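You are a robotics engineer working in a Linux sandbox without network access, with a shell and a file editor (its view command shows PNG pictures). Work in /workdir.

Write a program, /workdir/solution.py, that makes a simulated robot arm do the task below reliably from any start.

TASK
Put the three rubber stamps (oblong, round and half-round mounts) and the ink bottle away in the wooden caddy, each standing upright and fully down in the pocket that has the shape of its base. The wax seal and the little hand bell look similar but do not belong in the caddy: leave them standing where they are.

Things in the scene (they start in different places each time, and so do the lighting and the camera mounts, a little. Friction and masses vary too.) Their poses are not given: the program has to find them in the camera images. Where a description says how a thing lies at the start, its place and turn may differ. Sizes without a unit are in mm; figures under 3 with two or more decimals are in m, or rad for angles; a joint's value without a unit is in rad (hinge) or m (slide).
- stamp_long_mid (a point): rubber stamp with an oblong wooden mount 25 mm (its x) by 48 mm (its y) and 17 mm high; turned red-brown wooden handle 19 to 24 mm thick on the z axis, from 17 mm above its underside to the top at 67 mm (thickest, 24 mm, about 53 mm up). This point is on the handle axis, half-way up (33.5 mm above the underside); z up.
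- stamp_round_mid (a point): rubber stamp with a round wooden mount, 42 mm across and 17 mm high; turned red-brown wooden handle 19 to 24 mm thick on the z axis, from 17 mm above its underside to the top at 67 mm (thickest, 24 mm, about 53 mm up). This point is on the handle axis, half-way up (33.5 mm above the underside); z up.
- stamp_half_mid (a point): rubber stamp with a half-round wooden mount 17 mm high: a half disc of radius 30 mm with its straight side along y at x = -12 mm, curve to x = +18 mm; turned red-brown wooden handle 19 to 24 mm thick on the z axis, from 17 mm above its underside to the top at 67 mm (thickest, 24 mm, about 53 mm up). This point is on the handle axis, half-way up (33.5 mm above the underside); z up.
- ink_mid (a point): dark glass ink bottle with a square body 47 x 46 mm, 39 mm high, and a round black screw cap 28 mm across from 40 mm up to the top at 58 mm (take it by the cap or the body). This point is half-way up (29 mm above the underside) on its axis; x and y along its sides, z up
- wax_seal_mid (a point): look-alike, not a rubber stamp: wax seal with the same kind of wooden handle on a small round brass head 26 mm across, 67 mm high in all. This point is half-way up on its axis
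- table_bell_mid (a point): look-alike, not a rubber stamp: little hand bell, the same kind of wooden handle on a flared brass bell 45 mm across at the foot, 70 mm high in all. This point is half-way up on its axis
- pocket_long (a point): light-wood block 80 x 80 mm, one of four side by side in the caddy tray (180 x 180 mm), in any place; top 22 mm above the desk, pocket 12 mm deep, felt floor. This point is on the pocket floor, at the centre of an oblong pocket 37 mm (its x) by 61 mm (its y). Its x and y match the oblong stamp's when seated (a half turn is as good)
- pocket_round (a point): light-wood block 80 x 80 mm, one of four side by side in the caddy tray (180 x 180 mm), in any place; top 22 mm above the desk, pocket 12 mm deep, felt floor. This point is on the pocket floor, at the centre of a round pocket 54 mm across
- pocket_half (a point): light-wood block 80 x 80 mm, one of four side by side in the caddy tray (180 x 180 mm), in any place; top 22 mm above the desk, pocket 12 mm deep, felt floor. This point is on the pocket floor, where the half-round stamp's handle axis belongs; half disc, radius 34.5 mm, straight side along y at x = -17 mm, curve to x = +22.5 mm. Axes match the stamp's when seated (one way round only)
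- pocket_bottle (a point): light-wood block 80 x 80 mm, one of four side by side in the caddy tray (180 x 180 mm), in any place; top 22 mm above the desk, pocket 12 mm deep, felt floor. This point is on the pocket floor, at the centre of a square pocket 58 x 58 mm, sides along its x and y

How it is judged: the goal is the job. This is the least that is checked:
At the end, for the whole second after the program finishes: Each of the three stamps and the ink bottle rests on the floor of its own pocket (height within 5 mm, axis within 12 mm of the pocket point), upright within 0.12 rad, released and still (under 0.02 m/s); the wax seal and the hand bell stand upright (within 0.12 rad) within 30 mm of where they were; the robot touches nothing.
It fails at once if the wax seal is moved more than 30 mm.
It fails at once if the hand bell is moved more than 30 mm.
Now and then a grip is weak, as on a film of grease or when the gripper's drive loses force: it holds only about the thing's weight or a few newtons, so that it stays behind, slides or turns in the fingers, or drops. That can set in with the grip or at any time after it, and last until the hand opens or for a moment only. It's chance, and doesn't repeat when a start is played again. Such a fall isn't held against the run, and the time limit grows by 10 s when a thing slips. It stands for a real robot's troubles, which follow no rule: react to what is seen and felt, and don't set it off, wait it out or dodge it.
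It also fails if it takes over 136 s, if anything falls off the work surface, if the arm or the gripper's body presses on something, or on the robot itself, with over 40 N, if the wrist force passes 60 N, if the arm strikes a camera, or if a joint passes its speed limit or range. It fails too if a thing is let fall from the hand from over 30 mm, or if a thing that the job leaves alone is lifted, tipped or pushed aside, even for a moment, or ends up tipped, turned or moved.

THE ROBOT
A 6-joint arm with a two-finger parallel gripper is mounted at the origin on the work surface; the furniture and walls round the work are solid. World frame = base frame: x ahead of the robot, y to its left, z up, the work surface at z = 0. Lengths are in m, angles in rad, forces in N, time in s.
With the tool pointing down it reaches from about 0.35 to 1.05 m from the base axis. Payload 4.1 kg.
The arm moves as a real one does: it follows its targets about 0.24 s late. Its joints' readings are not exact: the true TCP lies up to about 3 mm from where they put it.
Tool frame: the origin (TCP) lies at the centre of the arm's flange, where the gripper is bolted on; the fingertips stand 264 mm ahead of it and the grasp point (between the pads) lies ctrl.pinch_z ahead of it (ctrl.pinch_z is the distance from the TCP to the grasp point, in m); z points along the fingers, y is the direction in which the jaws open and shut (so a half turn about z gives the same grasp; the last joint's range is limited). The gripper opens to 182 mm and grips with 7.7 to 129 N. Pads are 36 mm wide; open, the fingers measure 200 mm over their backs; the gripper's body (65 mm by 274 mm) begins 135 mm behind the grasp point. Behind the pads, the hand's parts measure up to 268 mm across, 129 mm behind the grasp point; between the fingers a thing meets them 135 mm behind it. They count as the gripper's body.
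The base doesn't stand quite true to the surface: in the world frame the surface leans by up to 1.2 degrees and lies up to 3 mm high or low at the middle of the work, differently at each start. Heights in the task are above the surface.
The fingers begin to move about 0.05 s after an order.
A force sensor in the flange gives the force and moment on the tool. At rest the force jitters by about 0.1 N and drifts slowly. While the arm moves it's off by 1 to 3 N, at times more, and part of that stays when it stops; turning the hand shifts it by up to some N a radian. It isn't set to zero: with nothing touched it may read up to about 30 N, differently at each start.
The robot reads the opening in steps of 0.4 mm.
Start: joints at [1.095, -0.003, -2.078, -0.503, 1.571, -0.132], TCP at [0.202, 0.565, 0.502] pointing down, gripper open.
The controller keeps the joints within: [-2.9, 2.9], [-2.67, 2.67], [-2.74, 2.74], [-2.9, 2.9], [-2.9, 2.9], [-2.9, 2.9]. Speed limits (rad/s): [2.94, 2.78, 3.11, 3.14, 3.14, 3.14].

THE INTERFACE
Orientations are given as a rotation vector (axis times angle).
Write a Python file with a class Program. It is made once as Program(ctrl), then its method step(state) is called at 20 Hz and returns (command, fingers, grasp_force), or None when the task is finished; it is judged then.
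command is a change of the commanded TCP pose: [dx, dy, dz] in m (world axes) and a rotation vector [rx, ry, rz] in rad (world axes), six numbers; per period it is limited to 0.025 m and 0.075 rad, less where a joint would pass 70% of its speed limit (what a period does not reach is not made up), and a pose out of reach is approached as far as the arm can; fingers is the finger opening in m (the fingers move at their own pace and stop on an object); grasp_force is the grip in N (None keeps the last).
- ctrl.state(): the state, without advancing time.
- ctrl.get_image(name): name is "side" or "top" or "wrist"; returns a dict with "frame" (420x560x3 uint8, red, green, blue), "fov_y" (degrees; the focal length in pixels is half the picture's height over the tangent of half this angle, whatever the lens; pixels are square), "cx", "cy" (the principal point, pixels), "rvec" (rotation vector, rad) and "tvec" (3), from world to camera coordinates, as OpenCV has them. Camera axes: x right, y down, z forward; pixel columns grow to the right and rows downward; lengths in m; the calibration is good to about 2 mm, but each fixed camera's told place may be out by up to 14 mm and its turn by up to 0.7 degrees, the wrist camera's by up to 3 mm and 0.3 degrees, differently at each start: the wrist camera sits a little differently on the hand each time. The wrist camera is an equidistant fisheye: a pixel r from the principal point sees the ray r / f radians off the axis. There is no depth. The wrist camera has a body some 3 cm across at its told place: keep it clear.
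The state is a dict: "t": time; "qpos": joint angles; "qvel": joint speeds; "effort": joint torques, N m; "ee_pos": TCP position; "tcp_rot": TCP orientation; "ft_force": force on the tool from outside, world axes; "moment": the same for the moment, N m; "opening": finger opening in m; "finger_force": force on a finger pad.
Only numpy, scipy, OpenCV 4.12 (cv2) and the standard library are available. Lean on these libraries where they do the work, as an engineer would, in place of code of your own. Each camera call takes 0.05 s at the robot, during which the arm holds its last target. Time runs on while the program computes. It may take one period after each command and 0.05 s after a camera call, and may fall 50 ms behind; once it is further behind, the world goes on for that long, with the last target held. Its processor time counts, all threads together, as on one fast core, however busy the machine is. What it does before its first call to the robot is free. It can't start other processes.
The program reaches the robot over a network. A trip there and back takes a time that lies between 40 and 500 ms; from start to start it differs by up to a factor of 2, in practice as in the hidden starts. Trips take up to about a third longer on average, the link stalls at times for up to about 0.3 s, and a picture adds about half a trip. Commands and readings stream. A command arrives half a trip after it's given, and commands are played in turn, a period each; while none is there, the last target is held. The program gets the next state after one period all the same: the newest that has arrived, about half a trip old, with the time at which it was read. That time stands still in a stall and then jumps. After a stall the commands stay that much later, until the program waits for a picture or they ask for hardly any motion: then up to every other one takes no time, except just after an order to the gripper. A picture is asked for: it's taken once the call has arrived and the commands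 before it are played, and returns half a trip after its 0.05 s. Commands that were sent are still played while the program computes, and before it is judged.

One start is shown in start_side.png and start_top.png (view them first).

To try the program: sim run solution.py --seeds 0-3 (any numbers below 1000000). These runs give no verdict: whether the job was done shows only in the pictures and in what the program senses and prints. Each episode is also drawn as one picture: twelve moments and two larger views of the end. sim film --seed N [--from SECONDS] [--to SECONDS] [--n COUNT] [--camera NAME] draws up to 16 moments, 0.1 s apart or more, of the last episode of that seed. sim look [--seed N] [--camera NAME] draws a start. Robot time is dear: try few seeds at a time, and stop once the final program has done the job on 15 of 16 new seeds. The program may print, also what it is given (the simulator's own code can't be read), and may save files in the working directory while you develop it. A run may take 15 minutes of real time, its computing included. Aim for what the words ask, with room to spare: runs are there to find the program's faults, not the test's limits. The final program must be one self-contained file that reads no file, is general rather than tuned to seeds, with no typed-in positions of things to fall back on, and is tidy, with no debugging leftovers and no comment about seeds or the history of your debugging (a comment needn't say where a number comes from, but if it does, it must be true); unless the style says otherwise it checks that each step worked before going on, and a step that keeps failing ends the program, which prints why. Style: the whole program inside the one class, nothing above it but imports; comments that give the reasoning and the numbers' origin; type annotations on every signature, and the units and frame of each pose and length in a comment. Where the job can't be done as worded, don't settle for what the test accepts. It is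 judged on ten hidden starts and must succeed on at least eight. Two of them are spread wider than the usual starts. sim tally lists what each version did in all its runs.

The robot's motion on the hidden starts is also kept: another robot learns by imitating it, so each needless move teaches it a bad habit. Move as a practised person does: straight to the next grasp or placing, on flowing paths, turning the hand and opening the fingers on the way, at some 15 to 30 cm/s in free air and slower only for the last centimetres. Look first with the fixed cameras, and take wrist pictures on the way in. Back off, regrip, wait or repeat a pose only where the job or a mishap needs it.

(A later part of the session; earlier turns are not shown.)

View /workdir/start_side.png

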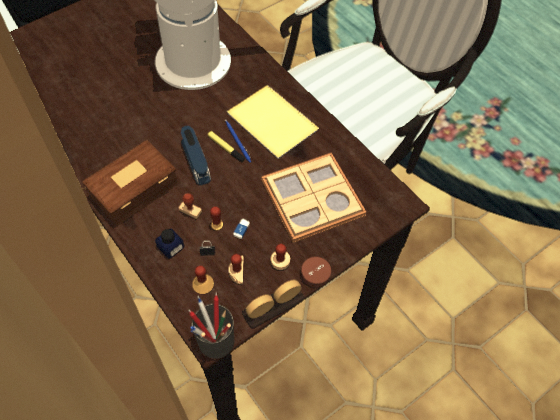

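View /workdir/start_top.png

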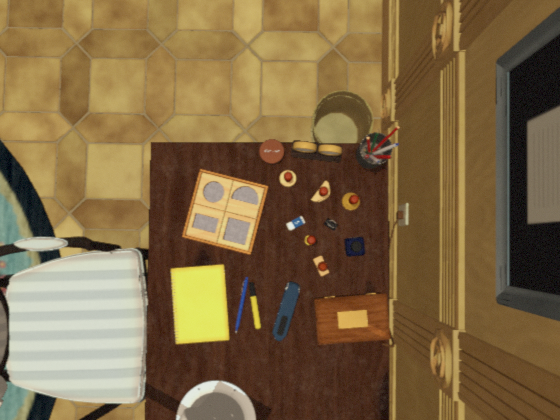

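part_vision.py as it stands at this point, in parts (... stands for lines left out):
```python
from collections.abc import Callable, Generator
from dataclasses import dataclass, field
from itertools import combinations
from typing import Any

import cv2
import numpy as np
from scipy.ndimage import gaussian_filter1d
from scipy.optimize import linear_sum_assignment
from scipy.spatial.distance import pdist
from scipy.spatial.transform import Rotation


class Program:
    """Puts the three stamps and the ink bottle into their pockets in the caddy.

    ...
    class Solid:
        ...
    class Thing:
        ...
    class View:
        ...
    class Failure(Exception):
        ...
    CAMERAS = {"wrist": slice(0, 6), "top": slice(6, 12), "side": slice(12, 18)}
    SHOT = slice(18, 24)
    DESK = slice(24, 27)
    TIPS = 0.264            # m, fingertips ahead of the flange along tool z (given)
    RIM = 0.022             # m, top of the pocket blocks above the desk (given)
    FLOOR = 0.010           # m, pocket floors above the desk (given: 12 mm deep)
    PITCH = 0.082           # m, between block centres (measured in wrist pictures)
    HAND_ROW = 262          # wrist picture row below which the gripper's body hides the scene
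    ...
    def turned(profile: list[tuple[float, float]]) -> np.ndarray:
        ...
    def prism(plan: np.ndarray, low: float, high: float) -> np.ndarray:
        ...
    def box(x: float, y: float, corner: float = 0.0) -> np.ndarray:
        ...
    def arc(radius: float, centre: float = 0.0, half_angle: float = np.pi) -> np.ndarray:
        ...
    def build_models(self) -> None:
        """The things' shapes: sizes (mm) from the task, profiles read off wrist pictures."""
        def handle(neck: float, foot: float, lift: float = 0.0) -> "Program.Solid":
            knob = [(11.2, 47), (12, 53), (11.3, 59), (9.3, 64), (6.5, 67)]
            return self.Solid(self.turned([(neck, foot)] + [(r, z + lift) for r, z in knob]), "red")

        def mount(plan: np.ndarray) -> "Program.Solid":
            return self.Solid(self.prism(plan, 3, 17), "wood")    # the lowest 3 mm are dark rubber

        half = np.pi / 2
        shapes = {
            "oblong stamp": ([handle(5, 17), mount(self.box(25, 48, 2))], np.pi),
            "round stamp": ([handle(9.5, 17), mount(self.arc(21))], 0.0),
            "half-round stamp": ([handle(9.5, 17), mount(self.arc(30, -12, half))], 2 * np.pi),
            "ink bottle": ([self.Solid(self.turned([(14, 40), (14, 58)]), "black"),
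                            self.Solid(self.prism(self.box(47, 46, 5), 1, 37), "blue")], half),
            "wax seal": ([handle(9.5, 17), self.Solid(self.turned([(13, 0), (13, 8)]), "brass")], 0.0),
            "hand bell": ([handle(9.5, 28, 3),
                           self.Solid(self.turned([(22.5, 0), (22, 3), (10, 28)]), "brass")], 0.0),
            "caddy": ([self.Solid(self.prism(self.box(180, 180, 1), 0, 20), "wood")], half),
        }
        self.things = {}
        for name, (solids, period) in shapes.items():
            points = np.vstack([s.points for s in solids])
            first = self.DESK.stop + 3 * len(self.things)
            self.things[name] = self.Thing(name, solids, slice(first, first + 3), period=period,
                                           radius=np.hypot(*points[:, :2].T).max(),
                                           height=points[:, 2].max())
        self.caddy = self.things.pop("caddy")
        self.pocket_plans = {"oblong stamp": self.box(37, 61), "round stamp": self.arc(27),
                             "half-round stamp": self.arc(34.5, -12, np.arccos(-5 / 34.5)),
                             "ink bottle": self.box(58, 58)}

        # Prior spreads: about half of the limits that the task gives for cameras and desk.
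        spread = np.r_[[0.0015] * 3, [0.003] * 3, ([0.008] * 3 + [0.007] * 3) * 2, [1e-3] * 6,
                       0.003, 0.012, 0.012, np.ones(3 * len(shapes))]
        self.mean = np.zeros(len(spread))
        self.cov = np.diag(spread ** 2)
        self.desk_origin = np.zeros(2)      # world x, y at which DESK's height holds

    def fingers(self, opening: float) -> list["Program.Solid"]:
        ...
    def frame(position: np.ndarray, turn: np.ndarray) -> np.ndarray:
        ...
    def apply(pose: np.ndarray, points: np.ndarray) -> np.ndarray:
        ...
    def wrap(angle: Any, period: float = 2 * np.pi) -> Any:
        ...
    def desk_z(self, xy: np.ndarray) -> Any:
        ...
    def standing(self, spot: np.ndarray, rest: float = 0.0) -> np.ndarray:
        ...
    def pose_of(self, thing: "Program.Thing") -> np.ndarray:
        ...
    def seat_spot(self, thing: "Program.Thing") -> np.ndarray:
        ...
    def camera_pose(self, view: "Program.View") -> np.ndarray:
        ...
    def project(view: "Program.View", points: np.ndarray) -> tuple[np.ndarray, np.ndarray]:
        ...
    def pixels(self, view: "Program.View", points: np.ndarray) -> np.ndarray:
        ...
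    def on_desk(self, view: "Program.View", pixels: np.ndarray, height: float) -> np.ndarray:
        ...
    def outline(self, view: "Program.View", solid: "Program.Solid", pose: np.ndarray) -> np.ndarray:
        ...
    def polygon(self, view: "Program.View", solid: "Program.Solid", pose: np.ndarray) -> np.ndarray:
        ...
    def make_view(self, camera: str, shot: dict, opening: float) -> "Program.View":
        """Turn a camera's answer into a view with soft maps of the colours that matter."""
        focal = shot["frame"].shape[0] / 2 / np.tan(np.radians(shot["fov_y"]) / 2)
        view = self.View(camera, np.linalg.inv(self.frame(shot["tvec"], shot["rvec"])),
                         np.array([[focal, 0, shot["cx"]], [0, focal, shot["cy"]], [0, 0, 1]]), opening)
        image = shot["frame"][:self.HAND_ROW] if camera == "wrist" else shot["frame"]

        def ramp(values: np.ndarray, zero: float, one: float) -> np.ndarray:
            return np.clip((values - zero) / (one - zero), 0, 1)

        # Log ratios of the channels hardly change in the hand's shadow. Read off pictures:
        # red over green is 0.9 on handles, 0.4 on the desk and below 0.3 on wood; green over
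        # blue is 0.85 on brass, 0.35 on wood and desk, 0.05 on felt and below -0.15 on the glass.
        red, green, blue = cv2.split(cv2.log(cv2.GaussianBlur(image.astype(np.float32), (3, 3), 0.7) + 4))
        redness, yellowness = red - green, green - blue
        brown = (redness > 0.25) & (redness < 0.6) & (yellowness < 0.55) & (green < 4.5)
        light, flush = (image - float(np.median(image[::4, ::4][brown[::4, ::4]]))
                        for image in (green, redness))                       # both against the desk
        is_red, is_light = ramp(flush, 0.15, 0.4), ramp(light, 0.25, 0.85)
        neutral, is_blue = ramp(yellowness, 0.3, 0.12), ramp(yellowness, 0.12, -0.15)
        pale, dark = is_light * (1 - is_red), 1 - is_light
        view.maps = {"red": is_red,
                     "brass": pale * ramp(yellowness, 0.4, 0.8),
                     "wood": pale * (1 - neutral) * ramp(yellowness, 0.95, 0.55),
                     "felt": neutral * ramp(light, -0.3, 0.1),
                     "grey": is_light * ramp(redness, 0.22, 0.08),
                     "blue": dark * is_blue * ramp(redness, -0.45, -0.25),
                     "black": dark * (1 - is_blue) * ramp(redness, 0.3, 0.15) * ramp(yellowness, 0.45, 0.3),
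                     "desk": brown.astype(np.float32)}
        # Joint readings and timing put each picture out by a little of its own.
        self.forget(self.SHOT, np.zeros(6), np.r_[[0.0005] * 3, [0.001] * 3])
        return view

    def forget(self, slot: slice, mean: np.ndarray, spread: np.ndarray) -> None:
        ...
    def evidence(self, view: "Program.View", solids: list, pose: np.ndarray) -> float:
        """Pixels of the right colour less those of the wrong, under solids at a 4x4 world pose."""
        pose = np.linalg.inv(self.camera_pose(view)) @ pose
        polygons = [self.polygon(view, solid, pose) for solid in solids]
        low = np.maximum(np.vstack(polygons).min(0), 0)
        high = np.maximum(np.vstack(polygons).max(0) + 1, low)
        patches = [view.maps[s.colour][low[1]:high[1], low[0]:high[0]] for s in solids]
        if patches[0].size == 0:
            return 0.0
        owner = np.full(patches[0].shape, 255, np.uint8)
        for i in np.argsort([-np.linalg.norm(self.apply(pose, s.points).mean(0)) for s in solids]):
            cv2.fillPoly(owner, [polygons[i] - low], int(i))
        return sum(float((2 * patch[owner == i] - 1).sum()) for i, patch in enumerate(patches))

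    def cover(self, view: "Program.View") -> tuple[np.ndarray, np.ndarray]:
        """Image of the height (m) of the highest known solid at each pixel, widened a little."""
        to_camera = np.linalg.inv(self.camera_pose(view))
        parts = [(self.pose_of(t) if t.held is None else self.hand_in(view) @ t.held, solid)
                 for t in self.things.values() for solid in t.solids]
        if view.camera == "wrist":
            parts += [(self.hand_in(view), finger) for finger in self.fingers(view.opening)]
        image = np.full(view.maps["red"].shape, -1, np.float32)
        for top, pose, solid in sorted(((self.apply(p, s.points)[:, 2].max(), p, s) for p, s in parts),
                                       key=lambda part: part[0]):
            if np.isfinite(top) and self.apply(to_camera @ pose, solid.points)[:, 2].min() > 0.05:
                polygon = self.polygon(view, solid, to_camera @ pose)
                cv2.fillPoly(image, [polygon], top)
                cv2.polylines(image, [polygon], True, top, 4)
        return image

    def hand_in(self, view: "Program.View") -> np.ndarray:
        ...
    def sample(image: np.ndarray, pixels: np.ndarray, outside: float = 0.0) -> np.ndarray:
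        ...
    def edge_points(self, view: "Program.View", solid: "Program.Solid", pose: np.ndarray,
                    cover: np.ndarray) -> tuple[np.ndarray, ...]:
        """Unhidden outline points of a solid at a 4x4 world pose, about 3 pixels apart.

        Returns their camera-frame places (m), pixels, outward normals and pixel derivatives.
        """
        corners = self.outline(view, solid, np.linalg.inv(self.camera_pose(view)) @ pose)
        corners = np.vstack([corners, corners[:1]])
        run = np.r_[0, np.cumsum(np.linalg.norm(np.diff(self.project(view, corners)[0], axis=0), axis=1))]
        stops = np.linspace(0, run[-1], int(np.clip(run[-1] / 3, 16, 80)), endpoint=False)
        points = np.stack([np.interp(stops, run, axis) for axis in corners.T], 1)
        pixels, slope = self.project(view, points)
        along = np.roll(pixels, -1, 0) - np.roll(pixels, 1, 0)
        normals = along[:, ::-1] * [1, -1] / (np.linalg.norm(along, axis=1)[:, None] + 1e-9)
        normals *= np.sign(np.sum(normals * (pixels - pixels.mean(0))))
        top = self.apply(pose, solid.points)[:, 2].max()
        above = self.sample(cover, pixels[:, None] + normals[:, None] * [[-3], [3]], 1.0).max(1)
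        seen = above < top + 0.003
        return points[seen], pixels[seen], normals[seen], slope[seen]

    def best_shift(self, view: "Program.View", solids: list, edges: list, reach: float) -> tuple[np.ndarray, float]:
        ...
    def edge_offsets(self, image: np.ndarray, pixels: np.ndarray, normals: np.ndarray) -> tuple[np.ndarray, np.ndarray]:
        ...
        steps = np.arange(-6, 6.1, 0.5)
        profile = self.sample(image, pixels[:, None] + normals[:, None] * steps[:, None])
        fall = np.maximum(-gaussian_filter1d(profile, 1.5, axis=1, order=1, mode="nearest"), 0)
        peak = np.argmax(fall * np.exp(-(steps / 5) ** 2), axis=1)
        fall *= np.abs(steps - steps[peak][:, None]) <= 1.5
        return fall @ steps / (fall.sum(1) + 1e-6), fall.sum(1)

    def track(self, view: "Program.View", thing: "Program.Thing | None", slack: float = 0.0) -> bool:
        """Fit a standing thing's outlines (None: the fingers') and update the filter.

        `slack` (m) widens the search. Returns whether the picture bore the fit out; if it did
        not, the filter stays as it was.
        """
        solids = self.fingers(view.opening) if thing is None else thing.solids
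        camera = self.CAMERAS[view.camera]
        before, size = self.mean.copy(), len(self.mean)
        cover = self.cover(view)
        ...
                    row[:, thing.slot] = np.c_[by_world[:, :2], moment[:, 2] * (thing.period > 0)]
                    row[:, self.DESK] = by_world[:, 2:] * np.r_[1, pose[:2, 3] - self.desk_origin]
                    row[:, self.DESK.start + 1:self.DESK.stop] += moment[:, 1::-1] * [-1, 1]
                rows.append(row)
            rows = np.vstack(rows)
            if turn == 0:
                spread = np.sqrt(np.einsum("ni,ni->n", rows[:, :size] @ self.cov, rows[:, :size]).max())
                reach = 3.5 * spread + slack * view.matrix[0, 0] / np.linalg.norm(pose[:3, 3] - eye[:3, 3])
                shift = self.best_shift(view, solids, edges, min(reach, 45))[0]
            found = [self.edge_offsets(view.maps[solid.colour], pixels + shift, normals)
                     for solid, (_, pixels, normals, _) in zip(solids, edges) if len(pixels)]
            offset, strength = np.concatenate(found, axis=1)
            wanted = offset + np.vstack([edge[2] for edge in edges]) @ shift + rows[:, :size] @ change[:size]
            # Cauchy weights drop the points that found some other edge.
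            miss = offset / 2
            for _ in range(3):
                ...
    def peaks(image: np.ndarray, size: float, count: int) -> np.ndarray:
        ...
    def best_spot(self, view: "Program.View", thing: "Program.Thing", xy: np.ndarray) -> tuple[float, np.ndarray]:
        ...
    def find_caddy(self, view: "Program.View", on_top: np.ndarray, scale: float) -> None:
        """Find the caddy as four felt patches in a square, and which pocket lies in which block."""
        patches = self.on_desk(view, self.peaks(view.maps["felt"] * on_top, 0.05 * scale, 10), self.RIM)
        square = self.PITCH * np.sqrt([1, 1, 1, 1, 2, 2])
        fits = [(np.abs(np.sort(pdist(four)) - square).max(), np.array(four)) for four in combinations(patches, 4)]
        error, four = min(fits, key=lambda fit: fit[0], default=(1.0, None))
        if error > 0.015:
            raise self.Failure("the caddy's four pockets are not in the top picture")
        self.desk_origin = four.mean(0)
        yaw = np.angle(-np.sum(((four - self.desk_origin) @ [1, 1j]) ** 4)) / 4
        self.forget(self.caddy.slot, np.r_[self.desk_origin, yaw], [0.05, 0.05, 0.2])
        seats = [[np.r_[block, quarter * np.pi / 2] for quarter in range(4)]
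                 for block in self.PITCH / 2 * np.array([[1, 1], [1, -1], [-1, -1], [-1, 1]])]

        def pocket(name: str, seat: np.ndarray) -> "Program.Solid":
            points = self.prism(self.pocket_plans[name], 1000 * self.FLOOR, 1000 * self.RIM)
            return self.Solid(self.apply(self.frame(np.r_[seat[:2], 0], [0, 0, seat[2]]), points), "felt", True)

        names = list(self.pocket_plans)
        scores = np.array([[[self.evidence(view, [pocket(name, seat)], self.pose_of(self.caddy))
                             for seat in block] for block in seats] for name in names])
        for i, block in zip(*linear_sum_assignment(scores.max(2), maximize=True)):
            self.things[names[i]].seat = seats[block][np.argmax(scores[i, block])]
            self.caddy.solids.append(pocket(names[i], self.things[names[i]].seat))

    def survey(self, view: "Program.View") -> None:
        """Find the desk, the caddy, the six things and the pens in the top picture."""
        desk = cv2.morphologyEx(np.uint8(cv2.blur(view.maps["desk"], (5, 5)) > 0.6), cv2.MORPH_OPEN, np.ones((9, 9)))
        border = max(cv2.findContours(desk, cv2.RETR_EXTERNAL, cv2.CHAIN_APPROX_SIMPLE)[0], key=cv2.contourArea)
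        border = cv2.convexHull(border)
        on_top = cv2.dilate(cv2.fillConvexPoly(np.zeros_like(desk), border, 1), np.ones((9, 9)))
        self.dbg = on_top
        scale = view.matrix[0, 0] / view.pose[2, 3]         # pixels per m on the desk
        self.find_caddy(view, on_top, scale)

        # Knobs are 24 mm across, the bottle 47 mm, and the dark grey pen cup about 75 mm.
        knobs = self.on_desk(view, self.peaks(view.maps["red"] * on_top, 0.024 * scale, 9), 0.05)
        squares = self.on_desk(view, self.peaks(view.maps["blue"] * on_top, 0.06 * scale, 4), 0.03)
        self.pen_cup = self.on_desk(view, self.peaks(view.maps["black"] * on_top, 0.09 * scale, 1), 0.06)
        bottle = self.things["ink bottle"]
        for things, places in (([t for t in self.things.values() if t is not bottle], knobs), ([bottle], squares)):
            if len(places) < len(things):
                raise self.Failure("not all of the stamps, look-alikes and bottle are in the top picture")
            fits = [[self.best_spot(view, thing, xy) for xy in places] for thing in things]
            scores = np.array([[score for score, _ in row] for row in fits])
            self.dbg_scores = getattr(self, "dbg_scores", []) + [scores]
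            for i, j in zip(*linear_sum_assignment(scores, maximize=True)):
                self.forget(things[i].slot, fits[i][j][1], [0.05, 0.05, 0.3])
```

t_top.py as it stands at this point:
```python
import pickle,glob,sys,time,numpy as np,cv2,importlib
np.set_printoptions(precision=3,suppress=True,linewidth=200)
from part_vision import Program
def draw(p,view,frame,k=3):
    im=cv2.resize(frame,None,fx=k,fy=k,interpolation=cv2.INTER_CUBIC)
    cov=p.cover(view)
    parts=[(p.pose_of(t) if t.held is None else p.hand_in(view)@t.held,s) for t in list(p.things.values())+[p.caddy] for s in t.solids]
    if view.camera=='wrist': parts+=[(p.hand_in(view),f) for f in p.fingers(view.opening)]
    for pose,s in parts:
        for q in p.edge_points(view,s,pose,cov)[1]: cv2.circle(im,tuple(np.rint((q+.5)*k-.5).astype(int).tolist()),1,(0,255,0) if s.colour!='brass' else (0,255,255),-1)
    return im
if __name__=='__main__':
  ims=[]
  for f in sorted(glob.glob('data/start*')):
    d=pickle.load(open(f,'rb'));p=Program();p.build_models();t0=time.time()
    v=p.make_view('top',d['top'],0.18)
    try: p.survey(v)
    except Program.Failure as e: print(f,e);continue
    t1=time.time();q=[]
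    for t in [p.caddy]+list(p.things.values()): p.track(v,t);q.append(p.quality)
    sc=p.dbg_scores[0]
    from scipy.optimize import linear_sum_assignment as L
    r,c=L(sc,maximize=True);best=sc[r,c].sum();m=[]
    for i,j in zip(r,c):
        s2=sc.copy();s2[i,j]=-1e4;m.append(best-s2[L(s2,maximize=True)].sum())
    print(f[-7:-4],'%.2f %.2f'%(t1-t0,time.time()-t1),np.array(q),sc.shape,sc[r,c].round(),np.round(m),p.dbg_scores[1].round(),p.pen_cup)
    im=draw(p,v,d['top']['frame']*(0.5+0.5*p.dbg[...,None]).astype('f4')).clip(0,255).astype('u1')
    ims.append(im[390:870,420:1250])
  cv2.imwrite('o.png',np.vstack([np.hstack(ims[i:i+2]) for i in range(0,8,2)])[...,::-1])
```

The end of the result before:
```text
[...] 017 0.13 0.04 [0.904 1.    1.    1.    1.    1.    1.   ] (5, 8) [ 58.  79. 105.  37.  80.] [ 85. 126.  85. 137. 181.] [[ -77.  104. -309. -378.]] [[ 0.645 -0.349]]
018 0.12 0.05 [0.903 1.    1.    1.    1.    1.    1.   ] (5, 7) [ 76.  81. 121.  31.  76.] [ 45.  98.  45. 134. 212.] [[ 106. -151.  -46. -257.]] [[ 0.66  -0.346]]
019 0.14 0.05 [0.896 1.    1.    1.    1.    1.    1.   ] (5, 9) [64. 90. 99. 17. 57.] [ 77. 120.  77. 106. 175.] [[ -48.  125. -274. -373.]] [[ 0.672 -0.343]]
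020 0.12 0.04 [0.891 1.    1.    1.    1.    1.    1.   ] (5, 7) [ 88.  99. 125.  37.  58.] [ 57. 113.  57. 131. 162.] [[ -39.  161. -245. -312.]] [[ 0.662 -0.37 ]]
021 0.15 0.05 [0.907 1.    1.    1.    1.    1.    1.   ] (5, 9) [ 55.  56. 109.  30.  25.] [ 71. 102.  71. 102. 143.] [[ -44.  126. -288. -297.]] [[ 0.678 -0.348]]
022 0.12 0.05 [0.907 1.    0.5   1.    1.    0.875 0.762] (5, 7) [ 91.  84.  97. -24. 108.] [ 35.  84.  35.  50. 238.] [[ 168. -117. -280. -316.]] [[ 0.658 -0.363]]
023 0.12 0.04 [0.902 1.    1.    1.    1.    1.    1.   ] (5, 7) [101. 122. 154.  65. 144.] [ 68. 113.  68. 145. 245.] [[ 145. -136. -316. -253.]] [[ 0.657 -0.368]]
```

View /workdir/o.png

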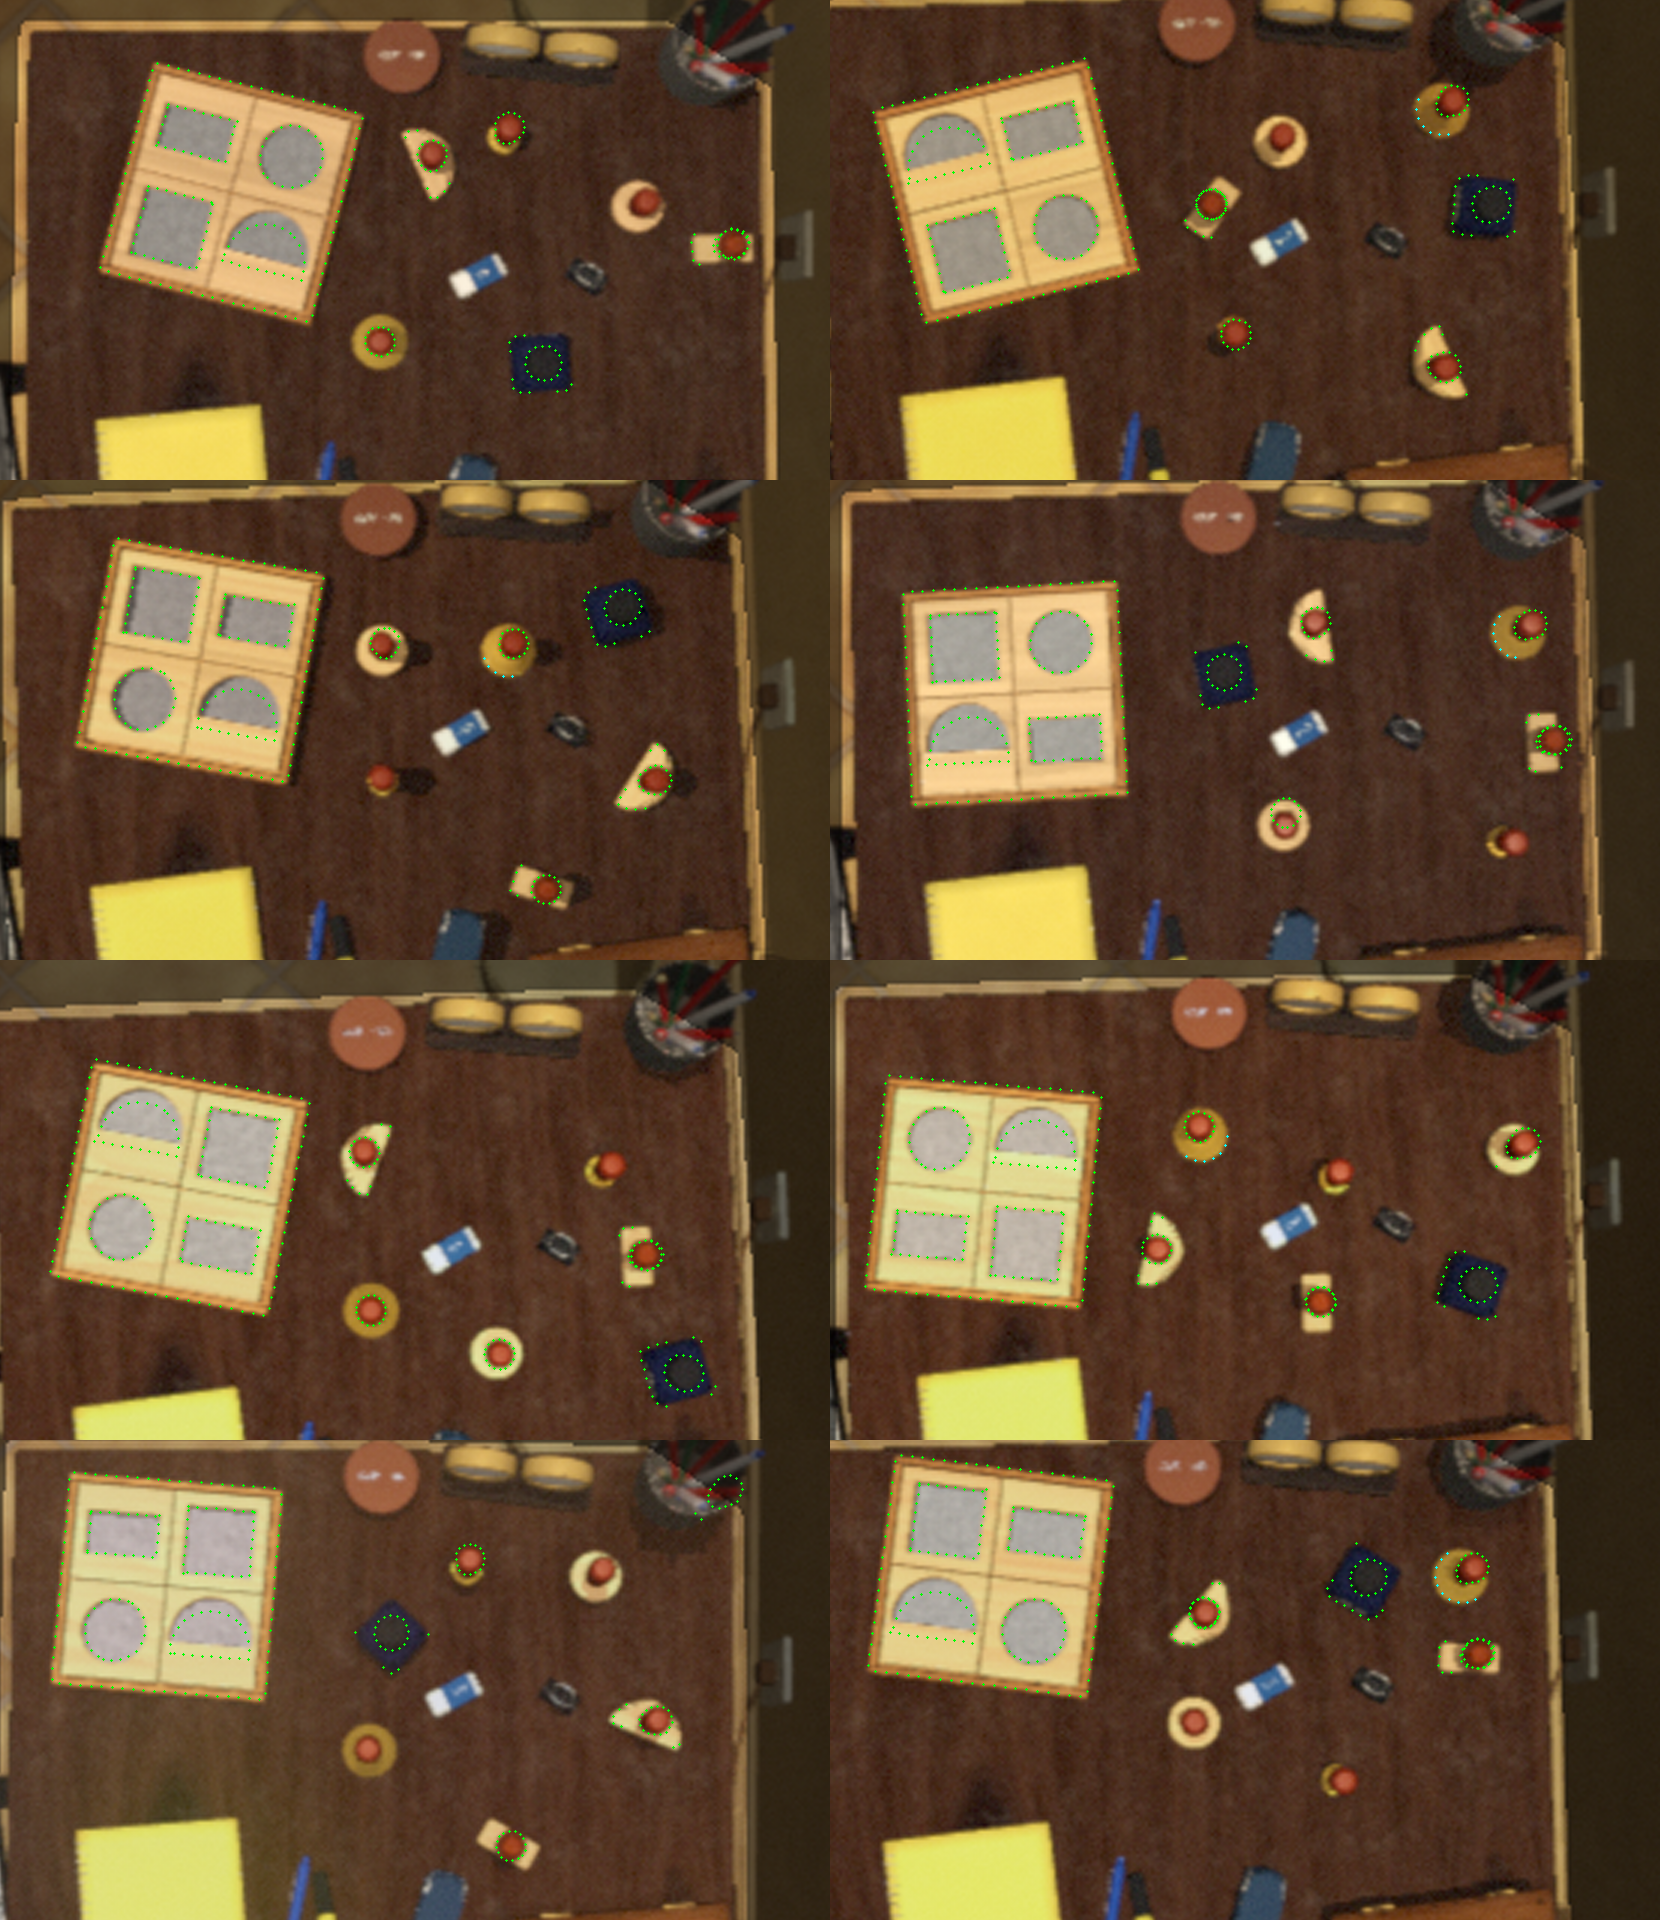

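```bash
cd /workdir; python3 - <<'E'
s=open('part_vision.py').read()
def rep(a,b):
    global s
    assert s.count(a)==1,(s.count(a),a)
    s=s.replace(a,b)
rep('''        is_red, is_light = ramp(flush, 0.15, 0.4), ramp(light, 0.25, 0.85)
''','''        is_light = ramp(light, 0.25, 0.85)
        is_red = ramp(flush + 0.12 * ramp(light, 0, 0.5), 0.15, 0.4)         # gloss pales the knobs
''')
rep('(2 * patch[owner == i] - 1)','(2.5 * patch[owner == i] - 1)')
rep('''        self.pen_cup = self.on_desk(view, self.peaks(view.maps["black"] * on_top, 0.09 * scale, 1), 0.06)
''','')
rep('''        knobs = self.on_desk(view, self.peaks(view.maps["red"] * on_top, 0.024 * scale, 9), 0.05)
''','''        cups = self.on_desk(view, self.peaks(view.maps["black"] * near_top, 0.09 * scale, 4), 0.08)
        self.pen_cup = cups[np.hypot(*cups.T) > 0.25][:1]                    # not the arm's own foot
        knobs = self.peaks(view.maps["red"] * on_top, 0.024 * scale, 9)
        pens = (cdist(self.on_desk(view, knobs, 0.08), self.pen_cup) < 0.05).any(1)
        knobs = self.on_desk(view, knobs[~pens], 0.05)
''')
rep('''        on_top = cv2.dilate(cv2.fillConvexPoly(np.zeros_like(desk), border, 1), np.ones((9, 9)))
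''','''        desk = cv2.fillConvexPoly(np.zeros_like(desk), border, 1)
        on_top, near_top = (cv2.dilate(desk, np.ones((n, n))) for n in (11, 41))
''')
rep('import pdist','import cdist, pdist')
rep('slack: float = 0.0) -> bool','reach: float | None = None) -> bool')
rep('''        `slack` (m) widens the search. Returns''','''        The search reaches `reach` m, or as far as the filter is unsure. Returns''')
rep('''                reach = 3.5 * spread + slack * view.matrix[0, 0] / np.linalg.norm(pose[:3, 3] - eye[:3, 3])
                shift = self.best_shift(view, solids, edges, min(reach, 45))[0]
''','''                scale = view.matrix[0, 0] / np.linalg.norm(pose[:3, 3] - eye[:3, 3])
                shift = self.best_shift(view, solids, edges, min(reach * scale if reach else 3.5 * spread, 45))[0]
''')
rep('''                cv2.polylines(image, [polygon], True, top, 4)
''','')
rep('at each pixel, widened a little','at each pixel')
rep('''        above = self.sample(cover, pixels[:, None] + normals[:, None] * [[-3], [3]], 1.0).max(1)
''','''        margin = 0.0035 * view.matrix[0, 0] / np.linalg.norm(points[0]) * np.array([[1, 0], [0, 1], [-1, 0], [0, -1]])
        above = cv2.remap(cover, np.float32(pixels[:, None] + margin), None, cv2.INTER_NEAREST, borderValue=1).max(1)
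''')
rep('''        seats = [[np.r_[block, quarter * np.pi / 2] for quarter in range(4)]
                 for block in self.PITCH / 2 * np.array([[1, 1], [1, -1], [-1, -1], [-1, 1]])]

        def pocket(name: str, seat: np.ndarray) -> "Program.Solid":
            points = self.prism(self.pocket_plans[name], 1000 * self.FLOOR, 1000 * self.RIM)
            return self.Solid(self.apply(self.frame(np.r_[seat[:2], 0], [0, 0, seat[2]]), points), "felt", True)
''','''        blocks = [[self.frame(np.r_[centre, 0], [0, 0, quarter * np.pi / 2]) for quarter in range(4)]
                  for centre in self.PITCH / 2 * np.array([[1, 1], [1, -1], [-1, -1], [-1, 1]])]

        def pocket(name: str, block: np.ndarray) -> "Program.Solid":
            points = self.prism(self.pocket_plans[name], 1000 * self.FLOOR, 1000 * self.RIM)
            return self.Solid(self.apply(block, points), "felt", hollow=True)
''')
rep('''[pocket(name, seat)], self.pose_of(self.caddy))
                             for seat in block] for block in seats] for name in names])
        for i, block in zip(*linear_sum_assignment(scores.max(2), maximize=True)):
            self.things[names[i]].seat = seats[block][np.argmax(scores[i, block])]
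            self.caddy.solids.append(pocket(names[i], self.things[names[i]].seat))
''','''[pocket(name, block)], self.pose_of(self.caddy))
                             for block in turns] for turns in blocks] for name in names])
        for i, j in zip(*linear_sum_assignment(scores.max(2), maximize=True)):
            quarter = int(np.argmax(scores[i, j]))
            self.caddy.solids.append(pocket(names[i], blocks[j][quarter]))
            # The half disc is centred in its block, and the stamp's axis is 12 mm from that centre.
            axis = np.array([0.012 * (names[i] == "half-round stamp"), 0, 0])
            self.things[names[i]].seat = np.r_[self.apply(blocks[j][quarter], axis)[:2], quarter * np.pi / 2]
''')
rep('self.arc(34.5, -12, np.arccos','self.arc(34.5, 0, np.arccos')
open('part_vision.py','w').write(s)
E
sed -i 's/p.track(v,t);/p.track(v,t,0.008);/' t_top.py
export OMP_NUM_THREADS=1 OPENBLAS_NUM_THREADS=1; python3 t_top.py
cat > t_w.py <<'E'
from t_top import *
log,pics=pickle.load(open(sorted(glob.glob('data/p1*'))[-1],'rb'))
p=Program();p.build_models();v=p.make_view('top',pics[0],.18);p.survey(v)
for t in [p.caddy]+list(p.things.values()): p.track(v,t,0.008)
from scipy.spatial.transform import Rotation as R
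d=pics[3];s=d['state']
p.tips_in_camera=p.frame(d['tvec'],d['rvec'])@p.frame(s['ee_pos'],s['tcp_rot'])@p.frame([0,0,.264],[0,0,0]);print(p.tips_in_camera)
ims=[]
for i in (3,2,6,7,9):
    t0=time.time();v=p.make_view('wrist',pics[i],pics[i]['state']['opening']);print('pic',i,time.time()-t0)
    for t in [None,p.caddy]+list(p.things.values()):
        t0=time.time();p.quality=-1;ok=p.track(v,t);print('  ',t.name if t else 'fingers',ok,'%.2f %.3f'%(p.quality,time.time()-t0),p.last_fit if ok else '', p.mean[t.slot]*[1000,1000,1] if t else '')
    print('wrist',p.mean[:6]*1000,'shot',p.mean[p.SHOT]*1000,'desk',p.mean[p.DESK]*1000,np.sqrt(np.diag(p.cov))[p.DESK]*1000)
    ims.append(draw(p,v,pics[i]['frame'][:280]))
cv2.imwrite('o2.png',np.vstack([ims[2],ims[4]])[...,::-1])
E
python3 t_w.py
```

View /workdir/o2.png

```text
000 0.14 0.05 [1.    1.    1.    1.    1.    0.957 1.   ] (5, 7) [195. 247. 222. 109. 238.] [ 76. 131.  76. 188. 299.] [[ 278.  -26. -239. -292.]] [[ 0.669 -0.357]]
001 0.13 0.05 [1. 1. 1. 1. 1. 1. 1.] (5, 7) [172. 236. 295.  78. 206.] [ 94. 171.  94. 156. 278.] [[ 267.  -64. -300. -271.]] [[ 0.656 -0.337]]
002 0.13 0.05 [1.    1.    1.    1.    1.    1.    0.938] (5, 7) [162. 211. 231.  60. 211.] [ 53. 128.  53. 147. 273.] [[ 327.  -69.   93. -291.]] [[ 0.676 -0.355]]
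003 0.13 0.05 [1.    1.    1.    1.    1.    0.833 1.   ] (5, 7) [209. 176. 226.  61. 243.] [ 77. 162.  77. 136. 262.] [[ 251.   74. -211. -275.]] [[ 0.671 -0.372]]
004 0.13 0.05 [1. 1. 1. 1. 1. 1. 1.] (5, 7) [230. 233. 233. 100. 234.] [105. 189. 105. 199. 290.] [[ 219.  -84. -254. -324.]] [[ 0.656 -0.356]]
005 0.13 0.05 [0.989 1.    1.    1.    1.    1.    1.   ] (5, 7) [159. 213. 238.  59. 196.] [ 89. 133.  89. 139. 247.] [[ 277.  -74. -249. -293.]] [[ 0.664 -0.362]]
006 0.12 0.05 [1. 1. 1. 1. 1. 1. 1.] (5, 7) [171. 183. 202.  61.  93.] [ 72. 142.  72. 120. 200.] [[  30.  289. -244.]] [[ 0.678 -0.369]]
007 0.13 0.05 [1.    0.966 1.    1.    1.    1.    1.   ] (5, 7) [146. 214. 274.  78. 253.] [ 98. 182.  98. 162. 307.] [[ 282.  -61. -305. -248.]] [[ 0.673 -0.361]]
008 0.13 0.05 [1. 1. 1. 1. 1. 1. 1.] (5, 7) [177. 215. 197. 111. 228.] [ 91. 168.  91. 174. 234.] [[ 269. -100. -293. -256.]] [[ 0.665 -0.365]]
009 0.12 0.05 [1. 1. 1. 1. 1. 1. 1.] (5, 7) [197. 205. 217.  76. 187.] [ 95. 135.  95. 158. 280.] [[ 336.  -51. -284. -236.]] [[ 0.68  -0.354]]
010 0.12 0.05 [1. 1. 1. 1. 1. 1. 1.] (5, 7) [178. 195. 212.  30. 169.] [100. 124. 100.  94. 232.] [[   8.  219. -291.]] [[ 0.665 -0.354]]
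011 0.13 0.05 [0.995 1.    1.    1.    1.    1.    1.   ] (5, 7) [251. 263. 265. 132. 215.] [ 71. 192.  71. 224. 281.] [[ 294.  -45.   78. -296.]] [[ 0.65  -0.358]]
012 0.12 0.05 [1. 1. 1. 1. 1. 1. 1.] (5, 7) [188. 164. 237.  40. 190.] [ 76. 148.  76. 113. 273.] [[ 260.   79. -280. -233.]] [[ 0.669 -0.352]]
013 0.13 0.05 [1.    0.967 1.    1.    1.    1.    1.   ] (5, 7) [159. 218. 262.  92. 186.] [ 91. 164.  91. 146. 258.] [[   4.  304. -277. -298.]] [[ 0.682 -0.351]]
014 0.12 0.05 [1. 1. 1. 1. 1. 1. 1.] (5, 7) [161. 218. 296. 120. 248.] [ 97. 151.  97. 190. 258.] [[ 310.  -54. -243. -299.]] [[ 0.664 -0.342]]
015 0.14 0.05 [1.    0.967 1.    1.    1.    1.    1.   ] (5, 9) [132. 174. 226.  57. 106.] [ 76. 151.  76. 114. 195.] [[   2.  280. -265. -359.]] [[0.323 0.155]]
016 0.13 0.05 [1. 1. 1. 1. 1. 1. 1.] (5, 7) [164. 173. 266. 105. 236.] [ 75. 115.  75. 191. 280.] [[ 235.    4. -288. -233.]] [[ 0.663 -0.372]]
017 0.12 0.05 [0.995 1.    1.    1.    1.    1.    1.   ] (5, 7) [144. 196. 222.  90. 198.] [ 95. 153.  95. 136. 233.] [[   9.  234. -283. -376.]] [[ 0.651 -0.35 ]]
018 0.13 0.05 [1. 1. 1. 1. 1. 1. 1.] (5, 7) [167. 219. 237. 106. 234.] [ 51. 149.  51. 157. 300.] [[ 237.  -88.   51. -226.]] [[ 0.666 -0.348]]
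019 0.12 0.05 [1.    0.968 1.    1.    1.    0.826 0.966] (5, 7) [145. 217. 218.  75. 155.] [ 96. 154.  96.  96. 215.] [[  45.  256. -243. -369.]] [[ 0.68  -0.345]]
020 0.12 0.05 [0.989 1.    1.    1.    1.    0.952 1.   ] (5, 7) [183. 202. 224.  87. 151.] [ 53. 137.  53. 148. 206.] [[  53.  297. -206. -287.]] [[ 0.668 -0.371]]
021 0.13 0.05 [1.    1.    1.    1.    1.    0.889 1.   ] (5, 7) [127. 168. 201.  69. 104.] [ 82. 120.  82. 118. 172.] [[  46.  261. -258. -269.]] [[ 0.688 -0.354]]
022 0.12 0.05 [1. 1. 1. 1. 1. 1. 1.] (5, 7) [180. 212. 252.  52. 214.] [ 44. 115.  44. 119. 258.] [[ 305.  -44. -249. -290.]] [[ 0.665 -0.364]]
023 0.13 0.05 [0.995 1.    1.    1.    1.    1.    1.   ] (5, 7) [184. 236. 271. 122. 268.] [ 81. 126.  81. 150. 252.] [[ 287.  -67. -292. -219.]] [[ 0.661 -0.367]]
[[-0.     1.     0.     0.006]
 [-0.981 -0.    -0.195  0.021]
 [-0.195 -0.     0.981  0.253]
 [ 0.     0.     0.     1.   ]]
pic 3 0.0025491714477539062
   fingers True 0.98 0.006 [-0.068 -0.021  0.08   0.048 -0.054  0.291] 
   caddy True 0.98 0.013 [-0.289 -0.231 -0.445  0.098 -0.132  0.144  0.221  0.076  0.197  0.112  0.042  0.234 -0.125  0.26   0.137] [566.357  15.617  -0.24 ]
   oblong stamp False -1.00 0.002  [ 523.511 -394.129    0.035]
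   round stamp True 1.00 0.006 [ 0.054 -0.009 -0.268 -0.066 -0.033 -0.165] [ 558.727 -323.976    0.   ]
   half-round stamp True 1.00 0.006 [ 0.308  0.115 -0.173 -0.23  -0.169  0.033] [ 595.859 -150.658    5.135]
   ink bottle False -1.00 0.002  [ 427.346 -241.705    0.075]
   wax seal True 1.00 0.005 [ 0.124  0.106 -0.24  -0.13   0.039  0.093] [ 617.256 -213.401    0.   ]
   hand bell False -1.00 0.002  [ 443.625 -108.996    0.   ]
wrist [-0.249 -1.054  0.652 -2.951  0.647  1.859] shot [ 0.004 -0.046  0.121  0.003 -0.004  0.184] desk [ 4.248 -1.328 12.188] [1.484 5.265 4.883]
pic 2 0.0025548934936523438
   fingers True 1.00 0.006 [-0.039 -0.037  0.16   0.065 -0.045  0.303] 
   caddy True 0.98 0.012 [-0.332 -0.254 -0.542  0.144 -0.054  0.143  0.179  0.066  0.214  0.113  0.016  0.263 -0.08   0.239  0.09 ] [566.12   15.436  -0.24 ]
   oblong stamp False -1.00 0.001  [ 523.706 -394.324    0.035]
   round stamp True 1.00 0.004 [ 0.058 -0.007 -0.322 -0.089 -0.042 -0.241] [ 558.586 -324.164    0.   ]
   half-round stamp True 0.97 0.004 [ 0.306  0.106 -0.163 -0.217 -0.104  0.139] [ 595.645 -150.774    5.132]
   ink bottle False -1.00 0.001  [ 427.041 -241.686    0.074]
   wax seal True 1.00 0.004 [ 0.093  0.03  -0.198 -0.107  0.014  0.1  ] [ 617.    -213.448    0.   ]
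   hand bell False -1.00 0.001  [ 443.465 -109.145    0.   ]
wrist [-0.382 -1.366  0.782 -4.476  1.116  1.739] shot [-0.023  0.003  0.053 -0.013 -0.029  0.046] desk [ 4.335 -2.806 11.488] [1.238 4.292 4.171]
pic 6 0.003961801528930664
   fingers True 0.96 0.006 [-0.033 -0.028  0.225  0.    -0.036  0.321] 
   caddy True 0.91 0.013 [ 0.203 -0.399 -0.801 -0.13   0.169  0.19  -0.102  0.128  0.172  0.103  0.05   0.401 -0.086  0.157  0.237] [565.856  15.519  -0.239]
   oblong stamp True 0.94 0.005 [-0.039 -0.099 -0.369 -0.04   0.098 -0.997] [ 523.353 -393.793    0.032]
   round stamp True 0.97 0.006 [ 0.064  0.136 -0.266 -0.196 -0.018 -0.47 ] [ 558.108 -323.646    0.   ]
   half-round stamp True 1.00 0.006 [ 0.07   0.19  -0.455 -0.329 -0.12   0.257] [ 595.21  -150.103    5.139]
   ink bottle False -1.00 0.002  [ 426.867 -240.982    0.074]
   wax seal True 1.00 0.004 [-0.041  0.085 -0.131 -0.112 -0.051  0.282] [ 616.491 -212.56     0.   ]
   hand bell False -1.00 0.002  [ 443.343 -108.605    0.   ]
wrist [-0.22  -1.47   0.715 -5.062  0.426  1.948] shot [ 0.185 -0.126 -0.303  0.285  0.34   0.226] desk [ 4.644 -3.795 11.439] [1.047 3.107 3.1  ]
pic 7 0.0029511451721191406
   fingers True 1.00 0.005 [-0.064 -0.07   0.234  0.047 -0.052  0.32 ] 
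   caddy False -1.00 0.003  [565.689  15.636  -0.239]
   oblong stamp True 1.00 0.006 [-0.097  0.076 -0.095 -0.083  0.048 -0.601] [ 525.206 -391.486    0.037]
   round stamp True 1.00 0.006 [ 0.019  0.214 -0.667 -0.092  0.253 -0.349] [ 559.38  -321.415    0.   ]
   half-round stamp False -1.00 0.002  [ 595.941 -149.458    5.14 ]
   ink bottle True 0.89 0.005 [-0.011  0.013 -0.094  0.012 -0.263 -1.644] [ 428.915 -241.244    0.113]
   wax seal True 1.00 0.006 [-0.247  0.418 -0.163  0.03   0.143 -0.359] [ 617.332 -211.331    0.   ]
   hand bell False -1.00 0.002  [ 444.712 -108.729    0.   ]
wrist [-0.755 -1.164  0.353 -3.458  2.672  1.412] shot [ 0.388 -0.713  0.213  1.067  0.626  0.776] desk [ 5.876 -0.294  6.093] [0.92  2.69  2.468]
pic 9 0.003143310546875
   fingers True 1.00 0.005 [-0.144 -0.047  0.554  0.155 -0.119  0.596] 
   caddy True 0.96 0.009 [ 0.337 -0.543 -1.645  0.     0.     0.    -0.336  0.495  2.084  0.     0.     0.     0.     0.     0.   ] [566.369  15.834  -0.238]
   oblong stamp False -1.00 0.002  [ 525.179 -391.786    0.034]
   round stamp True 1.00 0.006 [ 0.087  0.295 -0.569 -0.062  0.257 -0.737] [ 559.4   -322.453    0.   ]
   half-round stamp True 0.98 0.006 [ 0.092  0.378 -0.307 -0.116  0.208  0.302] [ 596.177 -150.027    5.142]
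   ink bottle True 0.91 0.006 [ 0.039 -0.089 -1.305  0.04  -0.23  -1.01 ] [ 429.329 -241.864    0.094]
   wax seal True 1.00 0.006 [ 0.062  0.197 -0.27  -0.06   0.09  -0.072] [ 617.538 -211.946    0.   ]
   hand bell True 1.00 0.006 [-0.034  0.066 -0.068  0.038  0.196  0.049] [ 444.572 -110.384    0.   ]
wrist [-0.815 -1.166  0.097 -3.414  2.824  0.51 ] shot [-0.306 -0.95   0.125  0.778  0.007 -0.888] desk [ 5.873 -2.663  7.198] [0.87  2.289 2.063]
```

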